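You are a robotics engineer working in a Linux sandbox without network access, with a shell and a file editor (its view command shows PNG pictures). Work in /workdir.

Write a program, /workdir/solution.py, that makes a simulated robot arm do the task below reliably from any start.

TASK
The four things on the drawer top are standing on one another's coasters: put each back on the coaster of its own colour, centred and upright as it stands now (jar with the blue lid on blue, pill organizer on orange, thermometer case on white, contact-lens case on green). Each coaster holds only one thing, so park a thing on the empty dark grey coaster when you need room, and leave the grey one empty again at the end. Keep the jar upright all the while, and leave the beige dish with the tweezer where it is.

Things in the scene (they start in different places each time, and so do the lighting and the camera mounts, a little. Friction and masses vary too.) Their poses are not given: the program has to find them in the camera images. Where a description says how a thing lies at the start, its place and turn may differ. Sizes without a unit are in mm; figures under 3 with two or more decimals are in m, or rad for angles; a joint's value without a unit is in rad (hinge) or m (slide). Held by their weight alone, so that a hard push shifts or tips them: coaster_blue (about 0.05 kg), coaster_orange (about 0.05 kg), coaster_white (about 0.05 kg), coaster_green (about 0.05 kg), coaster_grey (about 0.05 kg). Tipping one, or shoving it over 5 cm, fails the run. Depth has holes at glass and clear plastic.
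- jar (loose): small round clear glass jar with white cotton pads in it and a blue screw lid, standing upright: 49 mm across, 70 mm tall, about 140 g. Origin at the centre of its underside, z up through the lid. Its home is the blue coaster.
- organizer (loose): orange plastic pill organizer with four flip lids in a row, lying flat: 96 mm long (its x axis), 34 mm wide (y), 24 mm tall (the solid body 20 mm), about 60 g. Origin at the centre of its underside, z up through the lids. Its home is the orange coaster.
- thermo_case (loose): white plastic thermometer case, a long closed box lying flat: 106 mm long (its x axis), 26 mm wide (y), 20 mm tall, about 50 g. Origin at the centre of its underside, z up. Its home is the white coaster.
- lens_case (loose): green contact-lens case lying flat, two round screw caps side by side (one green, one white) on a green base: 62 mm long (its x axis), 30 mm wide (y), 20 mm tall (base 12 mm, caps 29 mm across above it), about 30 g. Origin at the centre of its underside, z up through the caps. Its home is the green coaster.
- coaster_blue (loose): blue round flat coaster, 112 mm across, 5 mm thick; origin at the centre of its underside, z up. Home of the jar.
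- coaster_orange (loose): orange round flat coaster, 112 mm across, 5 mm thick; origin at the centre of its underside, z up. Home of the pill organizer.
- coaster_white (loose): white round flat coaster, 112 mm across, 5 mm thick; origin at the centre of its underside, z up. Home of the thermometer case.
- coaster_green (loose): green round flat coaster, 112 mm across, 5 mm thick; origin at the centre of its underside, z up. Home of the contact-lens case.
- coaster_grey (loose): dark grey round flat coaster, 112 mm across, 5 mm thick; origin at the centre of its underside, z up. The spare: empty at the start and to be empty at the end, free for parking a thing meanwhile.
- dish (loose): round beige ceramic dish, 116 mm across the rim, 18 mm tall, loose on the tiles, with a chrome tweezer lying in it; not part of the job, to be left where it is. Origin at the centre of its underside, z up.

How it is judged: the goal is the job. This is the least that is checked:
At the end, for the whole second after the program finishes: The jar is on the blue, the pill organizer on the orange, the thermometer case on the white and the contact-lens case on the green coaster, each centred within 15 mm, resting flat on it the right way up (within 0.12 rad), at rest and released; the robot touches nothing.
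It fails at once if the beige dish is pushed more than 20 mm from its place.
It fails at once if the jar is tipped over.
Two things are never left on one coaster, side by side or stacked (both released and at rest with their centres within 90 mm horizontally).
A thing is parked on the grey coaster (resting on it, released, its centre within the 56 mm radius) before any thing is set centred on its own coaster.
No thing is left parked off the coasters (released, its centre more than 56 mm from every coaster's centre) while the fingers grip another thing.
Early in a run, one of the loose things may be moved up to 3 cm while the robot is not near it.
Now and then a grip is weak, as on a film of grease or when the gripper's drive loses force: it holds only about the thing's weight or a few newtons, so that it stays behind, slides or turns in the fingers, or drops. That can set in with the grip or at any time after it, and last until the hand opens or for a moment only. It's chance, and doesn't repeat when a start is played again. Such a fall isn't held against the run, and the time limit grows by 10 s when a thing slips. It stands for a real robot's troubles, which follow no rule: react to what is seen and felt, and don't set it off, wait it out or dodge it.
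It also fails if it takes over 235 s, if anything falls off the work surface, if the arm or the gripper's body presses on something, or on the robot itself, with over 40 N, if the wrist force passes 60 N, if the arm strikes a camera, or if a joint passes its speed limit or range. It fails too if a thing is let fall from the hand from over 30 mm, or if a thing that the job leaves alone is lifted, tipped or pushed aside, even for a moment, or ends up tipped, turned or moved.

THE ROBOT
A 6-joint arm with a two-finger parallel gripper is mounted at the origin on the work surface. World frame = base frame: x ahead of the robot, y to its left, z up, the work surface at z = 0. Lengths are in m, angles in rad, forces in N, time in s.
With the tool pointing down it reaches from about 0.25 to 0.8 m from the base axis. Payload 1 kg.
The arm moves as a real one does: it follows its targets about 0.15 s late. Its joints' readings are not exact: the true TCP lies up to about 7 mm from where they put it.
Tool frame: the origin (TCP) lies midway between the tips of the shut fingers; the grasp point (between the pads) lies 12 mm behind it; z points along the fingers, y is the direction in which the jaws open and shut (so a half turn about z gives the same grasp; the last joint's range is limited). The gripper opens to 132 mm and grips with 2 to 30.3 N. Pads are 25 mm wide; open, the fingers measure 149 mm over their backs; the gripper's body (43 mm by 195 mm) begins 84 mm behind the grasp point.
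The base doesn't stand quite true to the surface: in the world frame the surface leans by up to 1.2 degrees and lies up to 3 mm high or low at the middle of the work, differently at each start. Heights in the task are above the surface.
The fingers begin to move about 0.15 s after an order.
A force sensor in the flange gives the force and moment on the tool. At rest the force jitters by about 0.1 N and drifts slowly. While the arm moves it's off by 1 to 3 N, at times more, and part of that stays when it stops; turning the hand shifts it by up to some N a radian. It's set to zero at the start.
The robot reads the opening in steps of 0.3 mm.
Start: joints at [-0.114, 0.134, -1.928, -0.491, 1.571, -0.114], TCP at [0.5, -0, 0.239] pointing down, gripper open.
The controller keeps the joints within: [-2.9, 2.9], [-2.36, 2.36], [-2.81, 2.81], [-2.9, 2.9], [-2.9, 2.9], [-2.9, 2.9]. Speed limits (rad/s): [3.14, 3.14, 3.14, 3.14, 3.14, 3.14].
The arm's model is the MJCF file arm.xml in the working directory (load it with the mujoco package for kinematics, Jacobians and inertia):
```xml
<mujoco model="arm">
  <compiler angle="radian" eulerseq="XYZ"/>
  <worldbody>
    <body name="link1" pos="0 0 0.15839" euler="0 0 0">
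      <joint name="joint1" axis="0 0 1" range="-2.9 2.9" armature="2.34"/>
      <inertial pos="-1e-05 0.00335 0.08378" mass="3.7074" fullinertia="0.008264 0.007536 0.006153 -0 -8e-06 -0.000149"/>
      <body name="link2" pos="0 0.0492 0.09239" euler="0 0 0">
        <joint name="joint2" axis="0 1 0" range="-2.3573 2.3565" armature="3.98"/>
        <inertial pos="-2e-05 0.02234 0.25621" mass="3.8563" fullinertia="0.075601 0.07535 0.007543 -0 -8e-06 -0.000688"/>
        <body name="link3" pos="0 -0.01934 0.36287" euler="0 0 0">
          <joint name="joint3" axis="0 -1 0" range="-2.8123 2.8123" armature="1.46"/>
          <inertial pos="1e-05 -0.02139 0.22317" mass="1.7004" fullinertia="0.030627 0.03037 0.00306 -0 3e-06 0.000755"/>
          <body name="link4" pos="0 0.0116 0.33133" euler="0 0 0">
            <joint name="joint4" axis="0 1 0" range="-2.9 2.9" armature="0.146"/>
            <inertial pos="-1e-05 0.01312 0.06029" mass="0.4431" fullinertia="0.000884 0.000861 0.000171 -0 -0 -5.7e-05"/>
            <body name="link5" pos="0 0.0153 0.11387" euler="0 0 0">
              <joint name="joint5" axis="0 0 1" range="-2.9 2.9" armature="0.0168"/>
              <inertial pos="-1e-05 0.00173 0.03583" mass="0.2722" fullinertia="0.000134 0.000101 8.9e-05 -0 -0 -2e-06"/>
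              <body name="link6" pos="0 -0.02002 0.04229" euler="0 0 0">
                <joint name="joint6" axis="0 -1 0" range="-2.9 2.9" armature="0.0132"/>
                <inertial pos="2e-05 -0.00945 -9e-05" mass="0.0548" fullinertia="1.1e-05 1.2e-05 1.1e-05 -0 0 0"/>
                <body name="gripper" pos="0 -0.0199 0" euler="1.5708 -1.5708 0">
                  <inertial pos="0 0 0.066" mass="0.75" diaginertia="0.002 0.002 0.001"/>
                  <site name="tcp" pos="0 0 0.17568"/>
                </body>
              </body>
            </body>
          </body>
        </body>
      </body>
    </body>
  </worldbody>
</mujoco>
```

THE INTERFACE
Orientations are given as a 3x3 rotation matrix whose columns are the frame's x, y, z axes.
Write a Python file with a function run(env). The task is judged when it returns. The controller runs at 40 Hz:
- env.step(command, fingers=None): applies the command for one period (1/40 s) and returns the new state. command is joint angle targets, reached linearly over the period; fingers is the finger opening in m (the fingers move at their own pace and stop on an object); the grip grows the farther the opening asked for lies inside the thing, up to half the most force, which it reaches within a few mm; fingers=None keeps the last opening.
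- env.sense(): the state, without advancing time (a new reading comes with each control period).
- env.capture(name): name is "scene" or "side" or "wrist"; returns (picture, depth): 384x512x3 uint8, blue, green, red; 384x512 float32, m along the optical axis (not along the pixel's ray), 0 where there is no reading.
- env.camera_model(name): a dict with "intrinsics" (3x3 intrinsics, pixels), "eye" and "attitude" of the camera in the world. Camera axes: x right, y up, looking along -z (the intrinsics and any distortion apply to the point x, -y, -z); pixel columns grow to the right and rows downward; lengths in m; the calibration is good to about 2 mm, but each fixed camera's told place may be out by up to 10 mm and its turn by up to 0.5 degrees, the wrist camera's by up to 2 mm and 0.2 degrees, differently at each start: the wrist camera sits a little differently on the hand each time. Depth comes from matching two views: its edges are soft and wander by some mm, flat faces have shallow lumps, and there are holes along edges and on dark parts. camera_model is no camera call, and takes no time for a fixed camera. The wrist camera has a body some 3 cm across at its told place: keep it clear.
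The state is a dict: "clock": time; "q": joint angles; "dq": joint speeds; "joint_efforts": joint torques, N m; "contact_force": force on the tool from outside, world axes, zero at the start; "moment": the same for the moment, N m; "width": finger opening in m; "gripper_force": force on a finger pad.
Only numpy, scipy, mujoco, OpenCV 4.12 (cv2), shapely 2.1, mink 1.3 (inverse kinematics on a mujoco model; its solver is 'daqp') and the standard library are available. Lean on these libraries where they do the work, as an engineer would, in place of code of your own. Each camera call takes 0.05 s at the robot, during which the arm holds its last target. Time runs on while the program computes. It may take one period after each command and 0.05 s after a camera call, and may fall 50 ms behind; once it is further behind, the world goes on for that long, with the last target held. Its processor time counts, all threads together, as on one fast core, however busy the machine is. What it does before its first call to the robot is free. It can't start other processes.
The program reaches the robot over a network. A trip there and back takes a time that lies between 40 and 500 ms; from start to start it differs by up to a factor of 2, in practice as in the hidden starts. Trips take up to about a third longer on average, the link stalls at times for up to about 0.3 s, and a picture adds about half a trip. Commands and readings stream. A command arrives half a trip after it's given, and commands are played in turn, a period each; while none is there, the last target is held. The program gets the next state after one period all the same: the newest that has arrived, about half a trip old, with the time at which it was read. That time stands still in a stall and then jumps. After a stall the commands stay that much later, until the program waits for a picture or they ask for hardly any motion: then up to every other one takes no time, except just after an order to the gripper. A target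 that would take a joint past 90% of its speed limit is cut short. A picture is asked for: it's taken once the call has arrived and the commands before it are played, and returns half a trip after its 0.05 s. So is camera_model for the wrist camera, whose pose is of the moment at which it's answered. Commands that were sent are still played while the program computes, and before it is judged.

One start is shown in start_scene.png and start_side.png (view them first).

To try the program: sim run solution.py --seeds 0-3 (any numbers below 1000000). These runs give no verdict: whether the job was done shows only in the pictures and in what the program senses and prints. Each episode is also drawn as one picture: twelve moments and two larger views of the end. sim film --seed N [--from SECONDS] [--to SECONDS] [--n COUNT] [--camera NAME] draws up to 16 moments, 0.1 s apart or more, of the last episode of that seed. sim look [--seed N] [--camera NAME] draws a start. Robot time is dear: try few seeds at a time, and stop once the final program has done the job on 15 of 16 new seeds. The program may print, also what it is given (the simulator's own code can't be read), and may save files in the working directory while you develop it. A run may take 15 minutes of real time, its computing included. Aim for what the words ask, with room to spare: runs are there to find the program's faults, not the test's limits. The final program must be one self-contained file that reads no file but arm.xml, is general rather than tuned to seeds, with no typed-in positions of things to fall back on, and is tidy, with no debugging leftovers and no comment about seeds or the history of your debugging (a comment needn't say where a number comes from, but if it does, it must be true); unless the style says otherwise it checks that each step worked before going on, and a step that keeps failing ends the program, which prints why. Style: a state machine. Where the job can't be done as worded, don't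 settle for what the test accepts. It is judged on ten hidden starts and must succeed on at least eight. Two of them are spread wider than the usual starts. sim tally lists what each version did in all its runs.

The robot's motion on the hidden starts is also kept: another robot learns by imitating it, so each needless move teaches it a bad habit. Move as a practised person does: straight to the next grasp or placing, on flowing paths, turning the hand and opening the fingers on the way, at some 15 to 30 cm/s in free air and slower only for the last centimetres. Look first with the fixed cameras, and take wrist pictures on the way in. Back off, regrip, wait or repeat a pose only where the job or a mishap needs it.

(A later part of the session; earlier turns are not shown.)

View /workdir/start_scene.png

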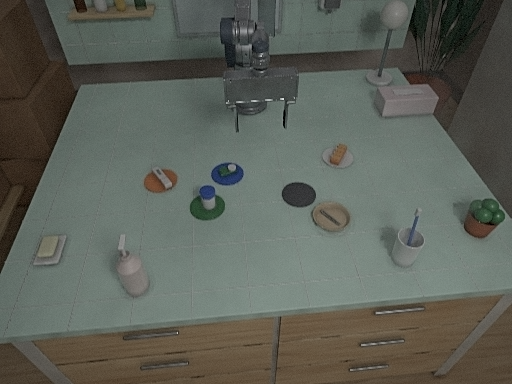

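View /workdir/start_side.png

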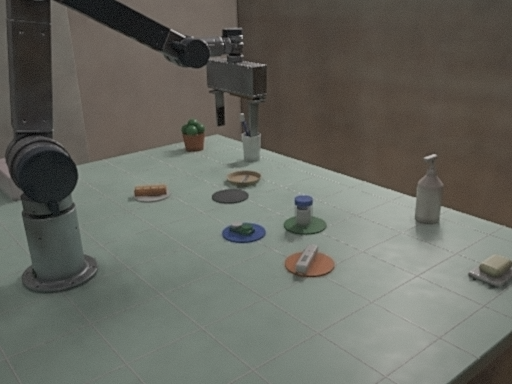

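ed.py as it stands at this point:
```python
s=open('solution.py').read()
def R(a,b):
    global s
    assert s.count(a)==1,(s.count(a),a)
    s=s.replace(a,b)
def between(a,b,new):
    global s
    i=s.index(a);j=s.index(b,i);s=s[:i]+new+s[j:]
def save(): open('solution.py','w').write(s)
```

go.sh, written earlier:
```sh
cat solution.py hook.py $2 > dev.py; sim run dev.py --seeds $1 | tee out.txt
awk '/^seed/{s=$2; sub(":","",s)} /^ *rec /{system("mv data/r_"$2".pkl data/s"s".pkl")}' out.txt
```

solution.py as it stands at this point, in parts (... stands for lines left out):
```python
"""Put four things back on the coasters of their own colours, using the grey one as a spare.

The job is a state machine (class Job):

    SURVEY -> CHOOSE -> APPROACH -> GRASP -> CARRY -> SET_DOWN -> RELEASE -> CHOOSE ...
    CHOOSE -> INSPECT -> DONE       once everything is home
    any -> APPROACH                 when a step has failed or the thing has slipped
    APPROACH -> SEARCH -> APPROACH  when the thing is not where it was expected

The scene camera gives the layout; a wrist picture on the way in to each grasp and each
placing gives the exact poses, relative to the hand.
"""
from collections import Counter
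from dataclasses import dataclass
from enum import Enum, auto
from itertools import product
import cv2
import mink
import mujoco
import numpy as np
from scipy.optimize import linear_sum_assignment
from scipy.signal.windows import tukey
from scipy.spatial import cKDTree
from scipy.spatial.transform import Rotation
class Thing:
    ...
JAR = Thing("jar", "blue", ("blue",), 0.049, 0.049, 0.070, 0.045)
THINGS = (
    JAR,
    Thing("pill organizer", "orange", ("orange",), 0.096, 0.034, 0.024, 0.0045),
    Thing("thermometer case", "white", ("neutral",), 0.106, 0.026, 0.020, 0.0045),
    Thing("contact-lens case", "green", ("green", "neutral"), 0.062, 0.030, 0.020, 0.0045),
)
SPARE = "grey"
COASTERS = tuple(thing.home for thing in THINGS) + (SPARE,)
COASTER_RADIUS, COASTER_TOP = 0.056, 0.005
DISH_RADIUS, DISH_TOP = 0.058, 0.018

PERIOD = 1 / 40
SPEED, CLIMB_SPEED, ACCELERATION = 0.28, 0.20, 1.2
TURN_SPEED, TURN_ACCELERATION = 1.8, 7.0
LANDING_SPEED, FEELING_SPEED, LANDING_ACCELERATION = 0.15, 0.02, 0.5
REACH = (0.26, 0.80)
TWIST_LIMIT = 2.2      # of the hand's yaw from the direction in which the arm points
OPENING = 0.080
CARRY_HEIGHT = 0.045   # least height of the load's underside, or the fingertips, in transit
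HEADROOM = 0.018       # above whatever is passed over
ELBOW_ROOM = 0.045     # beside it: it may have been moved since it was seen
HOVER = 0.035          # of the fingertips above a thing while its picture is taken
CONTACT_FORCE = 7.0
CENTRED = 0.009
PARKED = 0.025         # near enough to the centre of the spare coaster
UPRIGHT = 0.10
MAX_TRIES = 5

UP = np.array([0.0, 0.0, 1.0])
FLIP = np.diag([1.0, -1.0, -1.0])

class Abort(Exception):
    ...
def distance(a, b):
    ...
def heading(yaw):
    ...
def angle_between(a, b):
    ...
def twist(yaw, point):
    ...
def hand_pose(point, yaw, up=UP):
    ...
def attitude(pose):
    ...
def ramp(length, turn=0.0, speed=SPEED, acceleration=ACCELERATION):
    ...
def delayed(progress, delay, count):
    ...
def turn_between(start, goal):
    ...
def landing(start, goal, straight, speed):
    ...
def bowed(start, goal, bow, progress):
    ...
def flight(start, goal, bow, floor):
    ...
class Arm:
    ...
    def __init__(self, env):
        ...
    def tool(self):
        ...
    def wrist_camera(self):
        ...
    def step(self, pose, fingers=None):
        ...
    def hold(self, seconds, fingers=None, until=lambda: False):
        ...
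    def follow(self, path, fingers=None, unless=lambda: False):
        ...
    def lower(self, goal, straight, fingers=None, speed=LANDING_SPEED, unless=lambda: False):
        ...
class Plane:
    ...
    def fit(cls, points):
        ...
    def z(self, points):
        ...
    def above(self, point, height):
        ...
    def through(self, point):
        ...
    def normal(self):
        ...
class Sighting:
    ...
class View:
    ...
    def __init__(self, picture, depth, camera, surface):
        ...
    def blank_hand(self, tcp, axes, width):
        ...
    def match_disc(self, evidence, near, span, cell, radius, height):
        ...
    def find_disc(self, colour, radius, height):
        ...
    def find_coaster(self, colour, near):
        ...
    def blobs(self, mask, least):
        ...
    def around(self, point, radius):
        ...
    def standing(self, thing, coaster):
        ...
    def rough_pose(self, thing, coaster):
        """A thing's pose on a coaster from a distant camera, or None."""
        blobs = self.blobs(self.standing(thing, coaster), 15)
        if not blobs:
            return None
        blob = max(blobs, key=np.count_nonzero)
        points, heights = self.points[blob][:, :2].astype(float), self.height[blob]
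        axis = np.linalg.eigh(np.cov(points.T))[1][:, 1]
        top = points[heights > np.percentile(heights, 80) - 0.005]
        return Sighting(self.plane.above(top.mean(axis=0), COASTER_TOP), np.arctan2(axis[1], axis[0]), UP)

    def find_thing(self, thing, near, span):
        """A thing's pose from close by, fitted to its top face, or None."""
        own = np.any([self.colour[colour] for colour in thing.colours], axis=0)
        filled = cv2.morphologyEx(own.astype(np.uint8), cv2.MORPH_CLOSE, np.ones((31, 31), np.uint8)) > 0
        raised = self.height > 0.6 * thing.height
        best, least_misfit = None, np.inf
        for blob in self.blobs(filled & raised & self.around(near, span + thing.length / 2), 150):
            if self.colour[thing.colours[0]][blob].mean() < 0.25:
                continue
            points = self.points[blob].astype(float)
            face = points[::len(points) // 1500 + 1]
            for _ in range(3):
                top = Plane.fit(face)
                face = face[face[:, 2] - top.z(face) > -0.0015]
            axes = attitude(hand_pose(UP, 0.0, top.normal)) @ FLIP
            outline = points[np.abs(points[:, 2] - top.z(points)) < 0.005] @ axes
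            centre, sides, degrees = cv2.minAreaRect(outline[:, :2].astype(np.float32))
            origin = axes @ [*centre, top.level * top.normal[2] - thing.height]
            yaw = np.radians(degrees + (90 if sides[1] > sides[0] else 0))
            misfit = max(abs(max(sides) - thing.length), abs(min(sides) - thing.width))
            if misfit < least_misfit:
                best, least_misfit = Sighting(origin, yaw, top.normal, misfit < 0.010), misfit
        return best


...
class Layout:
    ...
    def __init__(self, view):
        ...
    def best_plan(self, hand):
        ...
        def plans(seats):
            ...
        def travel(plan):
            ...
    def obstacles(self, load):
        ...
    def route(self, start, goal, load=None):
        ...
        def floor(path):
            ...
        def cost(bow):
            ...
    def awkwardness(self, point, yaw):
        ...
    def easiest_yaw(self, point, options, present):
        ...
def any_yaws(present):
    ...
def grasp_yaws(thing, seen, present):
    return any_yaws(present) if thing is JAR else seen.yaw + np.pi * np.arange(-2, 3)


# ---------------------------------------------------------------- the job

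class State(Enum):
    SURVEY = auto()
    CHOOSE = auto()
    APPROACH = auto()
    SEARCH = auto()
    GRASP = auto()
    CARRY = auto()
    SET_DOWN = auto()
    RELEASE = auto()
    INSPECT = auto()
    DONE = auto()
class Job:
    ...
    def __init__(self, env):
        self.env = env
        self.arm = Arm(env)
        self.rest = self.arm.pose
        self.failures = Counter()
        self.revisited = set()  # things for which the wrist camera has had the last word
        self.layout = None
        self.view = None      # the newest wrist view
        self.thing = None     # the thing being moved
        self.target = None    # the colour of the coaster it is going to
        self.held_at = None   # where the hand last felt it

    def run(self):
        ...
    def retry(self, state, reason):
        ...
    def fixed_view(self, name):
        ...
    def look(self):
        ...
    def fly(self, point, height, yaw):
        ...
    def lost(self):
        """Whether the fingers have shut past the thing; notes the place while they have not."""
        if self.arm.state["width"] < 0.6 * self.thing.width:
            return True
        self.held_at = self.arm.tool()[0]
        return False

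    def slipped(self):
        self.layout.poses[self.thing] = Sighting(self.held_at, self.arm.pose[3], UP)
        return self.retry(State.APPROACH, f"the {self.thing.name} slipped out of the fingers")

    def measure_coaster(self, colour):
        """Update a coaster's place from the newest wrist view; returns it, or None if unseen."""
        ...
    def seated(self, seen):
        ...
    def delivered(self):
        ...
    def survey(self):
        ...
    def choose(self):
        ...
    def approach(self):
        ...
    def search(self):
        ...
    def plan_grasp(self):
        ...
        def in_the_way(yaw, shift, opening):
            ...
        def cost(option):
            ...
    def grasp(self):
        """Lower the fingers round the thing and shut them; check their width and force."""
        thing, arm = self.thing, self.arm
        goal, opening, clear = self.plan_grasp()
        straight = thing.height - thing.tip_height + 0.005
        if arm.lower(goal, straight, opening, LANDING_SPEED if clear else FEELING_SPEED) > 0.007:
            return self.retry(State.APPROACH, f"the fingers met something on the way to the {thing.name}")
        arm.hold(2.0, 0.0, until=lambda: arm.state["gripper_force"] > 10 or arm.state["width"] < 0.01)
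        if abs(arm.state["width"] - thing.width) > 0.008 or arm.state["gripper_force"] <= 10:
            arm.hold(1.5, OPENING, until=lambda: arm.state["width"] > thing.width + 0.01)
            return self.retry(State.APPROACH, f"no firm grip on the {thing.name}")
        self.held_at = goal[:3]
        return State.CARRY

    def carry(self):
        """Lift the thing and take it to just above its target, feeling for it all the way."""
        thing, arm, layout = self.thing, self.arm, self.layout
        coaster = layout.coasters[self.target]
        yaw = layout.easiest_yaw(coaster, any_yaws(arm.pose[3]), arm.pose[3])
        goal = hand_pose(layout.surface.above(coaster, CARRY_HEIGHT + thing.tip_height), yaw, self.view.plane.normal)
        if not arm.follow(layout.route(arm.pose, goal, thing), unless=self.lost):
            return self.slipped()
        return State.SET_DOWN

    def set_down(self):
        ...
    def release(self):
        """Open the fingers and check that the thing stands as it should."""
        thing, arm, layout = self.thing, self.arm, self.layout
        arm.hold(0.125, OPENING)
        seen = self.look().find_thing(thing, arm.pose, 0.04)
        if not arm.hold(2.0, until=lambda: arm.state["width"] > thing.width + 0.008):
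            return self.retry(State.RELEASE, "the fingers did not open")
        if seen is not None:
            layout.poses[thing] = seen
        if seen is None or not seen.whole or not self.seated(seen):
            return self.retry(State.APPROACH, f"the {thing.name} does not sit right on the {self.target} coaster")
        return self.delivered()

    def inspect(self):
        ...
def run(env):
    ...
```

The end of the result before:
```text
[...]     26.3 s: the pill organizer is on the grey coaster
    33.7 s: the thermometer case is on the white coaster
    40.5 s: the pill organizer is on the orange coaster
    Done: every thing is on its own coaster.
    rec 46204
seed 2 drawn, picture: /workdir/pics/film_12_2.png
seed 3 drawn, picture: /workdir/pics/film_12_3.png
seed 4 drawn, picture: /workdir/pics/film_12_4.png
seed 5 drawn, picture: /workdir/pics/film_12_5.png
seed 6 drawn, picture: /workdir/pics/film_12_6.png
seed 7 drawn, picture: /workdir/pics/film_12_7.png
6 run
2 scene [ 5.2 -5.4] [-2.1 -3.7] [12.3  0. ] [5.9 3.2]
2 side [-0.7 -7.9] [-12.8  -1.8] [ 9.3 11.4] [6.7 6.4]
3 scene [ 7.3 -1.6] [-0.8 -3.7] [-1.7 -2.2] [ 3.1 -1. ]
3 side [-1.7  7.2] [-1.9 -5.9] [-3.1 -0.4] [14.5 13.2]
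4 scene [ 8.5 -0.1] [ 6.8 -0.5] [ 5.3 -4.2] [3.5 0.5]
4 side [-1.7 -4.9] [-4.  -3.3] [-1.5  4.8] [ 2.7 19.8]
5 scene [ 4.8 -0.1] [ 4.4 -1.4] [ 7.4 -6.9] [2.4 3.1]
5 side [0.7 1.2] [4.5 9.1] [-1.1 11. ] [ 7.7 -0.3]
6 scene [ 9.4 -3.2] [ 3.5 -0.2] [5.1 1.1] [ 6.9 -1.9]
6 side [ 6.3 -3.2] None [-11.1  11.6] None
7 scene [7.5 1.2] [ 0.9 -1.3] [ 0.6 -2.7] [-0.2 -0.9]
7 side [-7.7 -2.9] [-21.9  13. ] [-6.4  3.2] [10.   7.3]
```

```bash
cd /workdir; cat > insp2.py <<'E'
import pickle,sys
from solution import *
np.set_printoptions(precision=1,suppress=True,linewidth=200)
R={};T=[]
for s in sys.argv[1:]:
    d=pickle.load(open(f'data/s{s}.pkl','rb'))
    for p in d['pics']:
        if not p['tag'].startswith('inspect'):continue
        v=View(*p['pic'],p['cam'],Plane(np.zeros(2),0.));row=[]
        for t in THINGS:
            c=v.find_coaster(t.home,d['coasters'][t.home]);true=(d['poses'][t.name]-d['coasters'][t.home])[:2]
            b=max(v.blobs(v.standing(t,c),15),key=np.count_nonzero);P=v.points[b].astype(float);h=v.height[b]
            top=t.height+.005;eh=v.eye[2]-v.plane.z(v.eye)
            Q=v.eye+(P-v.eye)*((eh-top)/(eh-h))[:,None]
            for k,e in dict(mean=P.mean(0)[:2],ray=Q.mean(0)[:2],rect=np.array(cv2.minAreaRect(Q[:,:2].astype(np.float32))[0])).items():R.setdefault((k,t.name),[]).append((e-c[:2]-true)*1e3)
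            u=v.projection@(c-v.eye);x,y=(u[:2]/u[2]).astype(int);sl=np.s_[y-26:y+20,x-23:x+23]
            row+=[p['pic'][0][sl],cv2.applyColorMap(np.clip(v.height[sl]*8000,0,255).astype(np.uint8),2)]
        T.append(np.vstack(row))
for k in sorted(R):a=np.array(R[k]);print(k,a.mean(0),a.std(0),np.linalg.norm(a-a.mean(0),axis=1).max().round(1))
cv2.imwrite('pics/i.png',cv2.resize(np.hstack(T),None,fx=3.5,fy=3.5))
E
python insp2.py 0 1 2 3 4 5 6 7; cat > slip.py <<'E'
import pickle,sys,numpy as np,mujoco
np.set_printoptions(precision=1,suppress=True,linewidth=200)
d=pickle.load(open(f'data/s{sys.argv[1]}.pkl','rb'));a,b=map(float,sys.argv[2:4])
m=mujoco.MjModel.from_xml_path('arm.xml');D=mujoco.MjData(m)
def fk(q):D.qpos[:]=q;mujoco.mj_kinematics(m,D);return D.site_xpos[0]*1e3
for tag,q,f,s in d['log'][::3]:
    if a<s['clock']<b:print('%.2f'%s['clock'],tag[:8],fk(q),fk(s['q']),'%.1f %.1f'%(s['width']*1e3,s['gripper_force']),s['contact_force'])
for n in d['notes']:
    if n[0]!=' ' and a-3<float(n.split()[0])<b+4:print(n)
E
python slip.py 2 32 34;python slip.py 3 30.3 32
```

View /workdir/pics/i.png

```text
('mean', 'contact-lens case') [2.9 0.2] [2.6 1.7] 5.6
('mean', 'jar') [ 2.2 -1.2] [1.3 1.6] 3.6
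('mean', 'pill organizer') [ 3.  -1.2] [1.7 1.2] 3.4
('mean', 'thermometer case') [ 5.5 -1.7] [2.4 3.5] 7.7
('ray', 'contact-lens case') [ 7.7 -0.4] [3.4 1.9] 7.2
('ray', 'jar') [ 9.7 -1.5] [1.1 2.2] 4.6
('ray', 'pill organizer') [ 7.2 -2.3] [1.8 1.2] 3.6
('ray', 'thermometer case') [ 9.  -1.8] [2.2 3.6] 8.4
('rect', 'contact-lens case') [ 7.2 -0.5] [3.8 2. ] 8.1
('rect', 'jar') [ 8.9 -1.8] [1.1 2.5] 5.7
('rect', 'pill organizer') [ 5.9 -2. ] [2.1 1.1] 3.4
('rect', 'thermometer case') [ 7.3 -1.1] [2.2 2.9] 6.4
32.04 grasp:co [422.9 -95.2  11.3] [423.7 -94.5  28. ] 80.1 0.0 [-0.8 -0.8  0.4]
32.10 grasp:co [422.9 -95.2  11.3] [423.1 -94.3  22.1] 80.1 0.0 [-0.9 -1.3 -0.7]
32.18 grasp:co [422.9 -95.2  11.3] [422.2 -94.   16.1] 80.1 0.0 [-0.3  0.3 -0.6]
32.27 grasp:co [422.9 -95.2  11.3] [421.6 -94.1  12.9] 80.1 0.0 [ 0.2 -0.8 -0.3]
32.33 grasp:co [422.9 -95.2  11.3] [421.5 -94.2  11.9] 80.1 0.0 [ 0.1 -0.5  0.1]
32.41 grasp:co [422.9 -95.2  11.3] [421.5 -94.4  11.6] 74.8 0.0 [-0.7 -1.2 -0. ]
32.48 grasp:co [422.9 -95.2  11.3] [421.9 -94.6  11.7] 61.3 0.0 [-0.9 -0.8  0.4]
32.57 grasp:co [422.9 -95.2  11.3] [422.5 -95.   11.7] 40.0 0.0 [-0.8 -0.9  0.1]
32.64 carry:co [422.9 -95.2  11.4] [422.7 -95.1  11.7] 29.9 15.1 [-1.7 -0.4  1.6]
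32.71 carry:co [422.9 -95.2  14.1] [422.8 -95.1  11.7] 29.9 15.1 [-1.6 -0.7  2.4]
32.79 carry:co [422.9 -95.2  22.4] [422.9 -95.2  11.6] 29.9 11.3 [-0.6 -0.8  1.1]
32.86 carry:co [422.9 -95.1  35.2] [422.9 -95.2  11.5] 29.9 2.2 [-0.7 -0.6  0.5]
32.93 carry:co [422.7 -92.9  48. ] [422.9 -95.2  11.4] 29.9 1.8 [-1.  -0.7  0. ]
33.01 carry:co [422.  -85.4  56.3] [422.6 -95.1  11.3] 29.9 1.8 [ 0.1 -1.3 -0.3]
33.08 carry:co [420.7 -71.4  59. ] [421.6 -94.7  13.2] 29.9 1.8 [-0.8 -1.3 -1.7]
33.16 carry:co [419.  -52.3  59.1] [422.2 -95.   22.9] 27.1 1.6 [-0.9 -1.3 -1.2]
33.24 carry:co [417.1 -32.1  59.1] [423.5 -95.5  37.1] 6.8 0.0 [-0.3 -2.2 -0.9]
33.31 carry:co [415.8 -17.5  59.1] [424.8 -94.3  47.8] 1.5 0.0 [-0.2 -1.7 -1.6]
33.39 carry:co [415.   -9.1  59.1] [425.1 -85.9  56.6] 0.6 0.0 [ 0.1 -1.1  0.2]
33.45 approach [414.8  -7.1  59.2] [424.3 -75.   59.1] 0.6 0.0 [-0.8 -2.5  1.2]
33.53 approach [415.   -9.3  60.8] [421.4 -54.6  59.1] 0.6 0.0 [-1.9 -1.   1.2]
33.59 approach [415.7 -16.7  61.8] [419.5 -40.1  58.7] 0.6 0.0 [-1.   0.2 -1.2]
33.68 approach [416.9 -30.2  61.8] [417.7 -22.   58.5] 0.6 0.0 [-1.5 -0.3 -0.6]
33.76 approach [418.4 -48.   61.8] [416.9 -13.6  58.6] 0.6 0.0 [-0.8 -1.  -0.1]
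33.83 approach [420.  -66.4  61.8] [416.5 -10.8  59.1] 0.9 0.0 [-0.7  0.1 -0.5]
33.89 approach [421.4 -81.7  61.8] [416.6 -11.3  60.5] 10.2 0.0 [-1.4 -0.6  0.2]
33.98 approach [422.2 -91.1  61.8] [415.1 -18.2  60.7] 30.5 0.0 [ 0.2 -0.7 -0.4]
29.1 release:pill organizer:grey at [ 639.5 -213.6    6.6] h=3.9 tool=[0.3 1.5 5.1] tilt=0.011 True
31.2 approach:contact-lens case:green at [423.  -95.1   6.8] h=5.0 tool=[-6.5  7.4 57.6] tilt=0.005 True
34.7 approach:contact-lens case:green at [420.7 -97.2   5.9] h=4.9 tool=[-0.8  3.2 56.1] tilt=0.004 True
30.38 grasp:th [565.4  64.7  14.6] [564.7  64.7  14.4] 80.1 0.0 [ 0.9 -1.1 -1.1]
30.43 grasp:th [565.4  64.7  14.6] [564.9  64.6  14.6] 73.3 0.0 [ 1.2 -1.4 -0.9]
30.52 grasp:th [565.4  64.7  14.6] [565.   64.6  14.6] 53.9 0.0 [ 0.6 -1.1 -0.9]
30.60 grasp:th [565.4  64.7  14.6] [565.   64.6  14.6] 36.0 0.0 [ 0.3 -1.3 -0.5]
30.67 grasp:th [565.4  64.7  14.6] [565.1  64.7  14.7] 25.9 15.2 [ 0.5 -1.3  0.3]
30.75 carry:th [565.4  64.7  16. ] [565.1  64.7  14.7] 25.9 15.2 [ 0.6 -1.1 -0.4]
30.82 carry:th [565.4  64.7  23. ] [565.1  64.7  14.7] 25.9 15.2 [ 0.5 -1.1 -0.4]
30.88 carry:th [565.4  64.7  35.2] [565.1  64.7  14.7] 25.9 4.3 [ 0.5 -1.1 -0.5]
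30.97 carry:th [565.2  63.6  47.3] [565.1  64.7  14.7] 25.9 2.9 [ 0.6 -1.  -0.4]
31.05 carry:th [564.   58.5  54.3] [565.   64.7  14.6] 25.9 2.9 [ 1.3 -1.4 -0.1]
31.12 carry:th [561.5  47.2  55.7] [563.9  64.7  16. ] 25.9 2.9 [ 0.2 -1.  -1.4]
31.20 carry:th [557.7  30.3  55.4] [564.1  64.7  23.3] 25.9 2.9 [-0.6  0.5 -0.8]
31.27 carry:th [553.2  10.4  55.1] [565.2  64.5  34.1] 10.8 0.0 [ 0.   0.3 -1.1]
31.35 carry:th [549.5  -5.7  54.9] [566.9  62.2  47.5] 1.8 0.0 [ 0.6 -0.4 -0.9]
31.43 carry:th [547.2 -15.8  54.8] [566.1  55.6  54.5] 0.6 0.0 [ 1.2 -0.   0.9]
31.49 carry:th [546.3 -19.8  54.7] [562.7  44.9  55.6] 0.6 0.0 [ 0.   1.2 -0.3]
31.57 approach [546.5 -18.7  57. ] [556.7  26.4  54.3] 0.6 0.0 [ 0.8 -1.6  0.5]
31.65 approach [547.8 -13.   63. ] [552.4   8.3  53.9] 0.6 0.0 [-0.4 -0.3  1.1]
31.69 approach [550.4  -0.9  65.3] [550.3  -0.5  53.7] 0.6 0.0 [ 0.1 -0.5  0.1]
31.80 approach [554.2  16.2  65.3] [547.  -15.8  53.7] 0.6 0.0 [-0.3 -1.4 -1.1]
31.88 approach [558.2  34.7  65.3] [546.5 -19.   54.7] 0.6 0.0 [ 0.4 -1.  -2. ]
31.95 approach [561.6  50.5  65.3] [546.  -18.1  57.6] 10.2 0.0 [ 1.  -1.9 -0.6]
27.5 release:jar:blue at [514.2 245.4   9.8] h=4.6 tool=[ 0.4  0.2 46.3] tilt=0.005 True
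29.2 approach:thermometer case:white at [565.8  64.7  10.1] h=4.8 tool=[ 3.4  0.1 55.9] tilt=0.004 True
32.6 approach:thermometer case:white at [562.5  64.9   8.6] h=4.8 tool=[-2.2 -0.2 57.3] tilt=0.015 True
```

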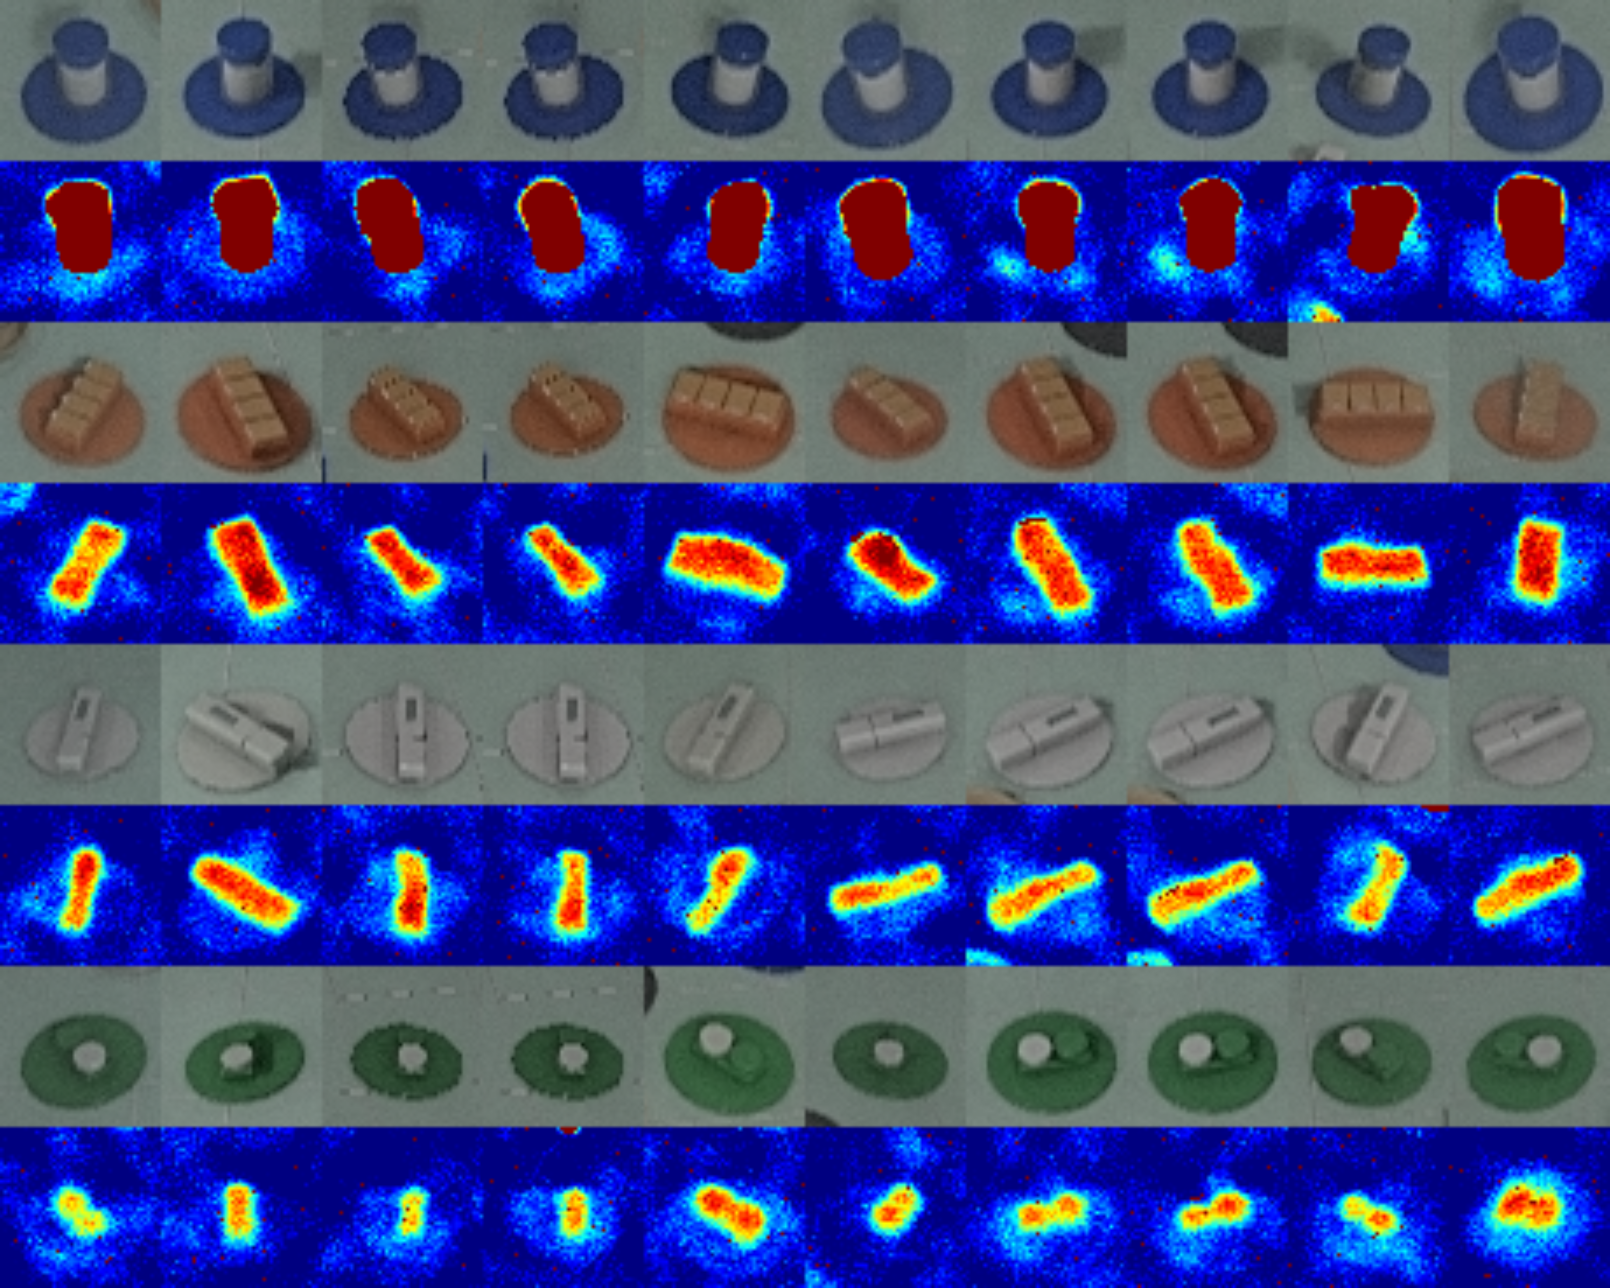

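```bash
cd /workdir; cat > e2.py <<'E'
from ed import *
between("        blob = max(blobs, key","\n    def find_thing",'''        points = self.points[max(blobs, key=np.count_nonzero)][:, :2].astype(float)
        axis = np.linalg.eigh(np.cov(points.T))[1][:, 1]
        centre = points.mean(axis=0)
        centre += 0.0035 * (centre - self.eye[:2]) / distance(centre, self.eye)  # only its near side is seen
        return Sighting(self.plane.above(centre, COASTER_TOP), np.arctan2(axis[1], axis[0]), UP)
''')
R("TURN_SPEED, TURN_ACCELERATION = 1.8, 7.0","TURN_SPEED, TURN_ACCELERATION = 1.6, 7.0")
R("CONTACT_FORCE = 7.0\n","CONTACT_FORCE = 7.0\nFIRM_GRIP = 10.0       # force on a pad; a sound grip gives 15 N\n")
R('''    def slipped(self):''','''    def firm(self):
        return self.arm.state["gripper_force"] > FIRM_GRIP

    def let_go(self):
        """Open the fingers until they are clear of the thing."""
        arm = self.arm
        if not arm.hold(3.0, OPENING, until=lambda: arm.state["width"] > self.thing.width + 0.01):
            raise Abort("the fingers do not open")

    def slipped(self):''')
R('''until=lambda: arm.state["gripper_force"] > 10 or''','until=lambda: self.firm() or')
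R("arm.hold(2.0, 0.0,","arm.hold(1.5, 0.0,")
R(''' or arm.state["gripper_force"] <= 10:
            arm.hold(1.5, OPENING, until=lambda: arm.state["width"] > thing.width + 0.01)
''',''' or not self.firm():
            self.let_go()
''')
R('''        arm.hold(1.5, 0.0, until=lambda: self.firm() or arm.state["width"] < 0.01)
        if abs(arm.state["width"] - thing.width) > 0.008 or not self.firm():
''','''
        def gripped():
            return self.firm() and abs(arm.state["width"] - thing.width) < 0.004

        arm.hold(1.5, 0.0, until=lambda: gripped() or self.lost())
        if not gripped():
''')
R("        self.held_at = goal[:3]\n","        self.grasp_pose, self.held_at = arm.pose, arm.pose[:3]\n")
R("""        self.view = None      # the newest wrist view
        self.thing = None     # the thing being moved
        self.target = None    # the colour of the coaster it is going to
        self.held_at = None   # where the hand last felt it
""","""        self.view = None        # the newest wrist view
        self.thing = None       # the thing being moved
        self.target = None      # the colour of the coaster it is going to
        self.grasp_pose = None  # the hand pose in which it was gripped
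        self.held_at = None     # where the hand last felt it
""")
R('''        if not arm.follow(layout.route(arm.pose, goal, thing), unless=self.lost):
            return self.slipped()
        return State.SET_DOWN
''','''
        def failing():
            return self.lost() or (not self.firm() and distance(arm.pose, self.grasp_pose) < 0.03)

        if arm.follow(layout.route(arm.pose, goal, thing), unless=failing):
            return State.SET_DOWN
        return self.slipped() if self.lost() else State.PUT_BACK

    def put_back(self):
        """The grip weakened in the lift: if the thing came along, return it for a fresh grip."""
        self.look()
        if not self.lost():
            self.arm.lower(self.grasp_pose, 0.02, unless=self.lost)
        if self.lost():
            return self.slipped()
        self.let_go()
        return self.retry(State.APPROACH, f"the grip on the {self.thing.name} weakened")
''')
R("    SET_DOWN = auto()\n","    PUT_BACK = auto()\n    SET_DOWN = auto()\n")
R("    APPROACH -> SEARCH","    CARRY -> PUT_BACK -> APPROACH   when the grip weakens in the lift\n    APPROACH -> SEARCH")
R('''        if not arm.hold(2.0, until=lambda: arm.state["width"] > thing.width + 0.008):
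            return self.retry(State.RELEASE, "the fingers did not open")
''','''        self.let_go()
''')
R('''arm.state["width"] > self.thing.width + 0.01''','''arm.state["width"] > OPENING - 0.015''')
save()
E
python e2.py
cat > fault.py <<'E'

_step=Rec.step
def step(s,q,f=None):
    c=s.__dict__.setdefault('c',Counter())
    if s.tag.startswith('carry'):
        c[s.tag]+=1; k=c[s.tag]-(24+len(s.tag)%4*5)
        if k==0: f=s.job.thing.width+0.004
        if k==6: f=0.0
    return _step(s,q,f)
Rec.step=step
E
python -c "
import pickle,numpy as np
for i in range(8):
  d=pickle.load(open(f'data/s{i}.pkl','rb'));print({l[0][6:10]:round(l[3]['width']*1e3,1) for l in d['log'] if l[0].startswith('set')})"
bash go.sh 8-10 fault.py
```

```text
{'wn:c': 29.9, 'wn:p': 33.9, 'wn:t': 25.9, 'wn:j': 48.4}
{'wn:c': 29.9, 'wn:j': 48.4, 'wn:p': 33.9, 'wn:t': 25.9}
{'wn:t': 25.9, 'wn:j': 48.4, 'wn:p': 33.9, 'wn:c': 29.9}
{'wn:t': 25.9, 'wn:p': 34.2, 'wn:c': 29.9, 'wn:j': 48.4}
{'wn:c': 29.9, 'wn:p': 33.9, 'wn:t': 25.9, 'wn:j': 48.4}
{'wn:t': 25.9, 'wn:p': 33.9, 'wn:c': 29.9, 'wn:j': 48.4}
{'wn:p': 33.9, 'wn:c': 29.9, 'wn:j': 48.4, 'wn:t': 25.9}
{'wn:c': 29.9, 'wn:j': 48.4, 'wn:p': 33.9, 'wn:t': 25.9}
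seed 8: ran (32.83 s)
  peaks (forces smoothed over 0.04 s; joint_speed as a share of its limit): {'wrist_N': 5.86, 'joint_speed': 0.57}
  printed:
    5.8 s: the contact-lens case slipped out of the fingers
    10.1 s: no firm grip on the contact-lens case
    14.1 s: no firm grip on the contact-lens case
    18.1 s: no firm grip on the contact-lens case
    22.1 s: no firm grip on the contact-lens case
    23.2 s: the top of the contact-lens case is not fully in view
    24.3 s: the contact-lens case cannot be found standing upright
    25.3 s: the contact-lens case cannot be found standing upright
    30.9 s: no firm grip on the contact-lens case
    Giving up: no firm grip on the contact-lens case (5 times).
    rec 77309
seed 9: ran (23.33 s, 0.06 s of it while the program computed)
  peaks (forces smoothed over 0.04 s; joint_speed as a share of its limit): {'wrist_N': 6.64, 'joint_speed': 0.24}
  printed:
    5.2 s: the thermometer case slipped out of the fingers
    10.1 s: the thermometer case is on the grey coaster
    15.2 s: the jar slipped out of the fingers
    16.6 s: the jar is not where it was expected
    17.5 s: the jar cannot be found standing upright
    18.9 s: the jar cannot be found standing upright
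    19.7 s: the jar cannot be found standing upright
    20.6 s: the jar cannot be found standing upright
    21.6 s: the jar cannot be found standing upright
    Giving up: the jar cannot be found standing upright (5 times).
    rec 86885
seed 10: ran (56.06 s)
  peaks (forces smoothed over 0.04 s; joint_speed as a share of its limit): {'wrist_N': 6.31, 'joint_speed': 0.44}
  printed:
    4.8 s: the contact-lens case slipped out of the fingers
    10.1 s: the contact-lens case is on the grey coaster
    14.9 s: the pill organizer slipped out of the fingers
    15.9 s: the pill organizer lies well to one side of the hand
    20.5 s: the pill organizer is on the orange coaster
    25.8 s: the thermometer case slipped out of the fingers
    31.9 s: the thermometer case is on the white coaster
    37.5 s: the jar slipped out of the fingers
    42.0 s: the jar is on the blue coaster
    46.8 s: the contact-lens case slipped out of the fingers
    52.7 s: the contact-lens case is on the green coaster
    Done: every thing is on its own coaster.
    rec 27770
seed 8 drawn, picture: /workdir/pics/film_15_8.png
seed 9 drawn, picture: /workdir/pics/film_15_9.png
seed 10 drawn, picture: /workdir/pics/film_15_10.png
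3 run
```

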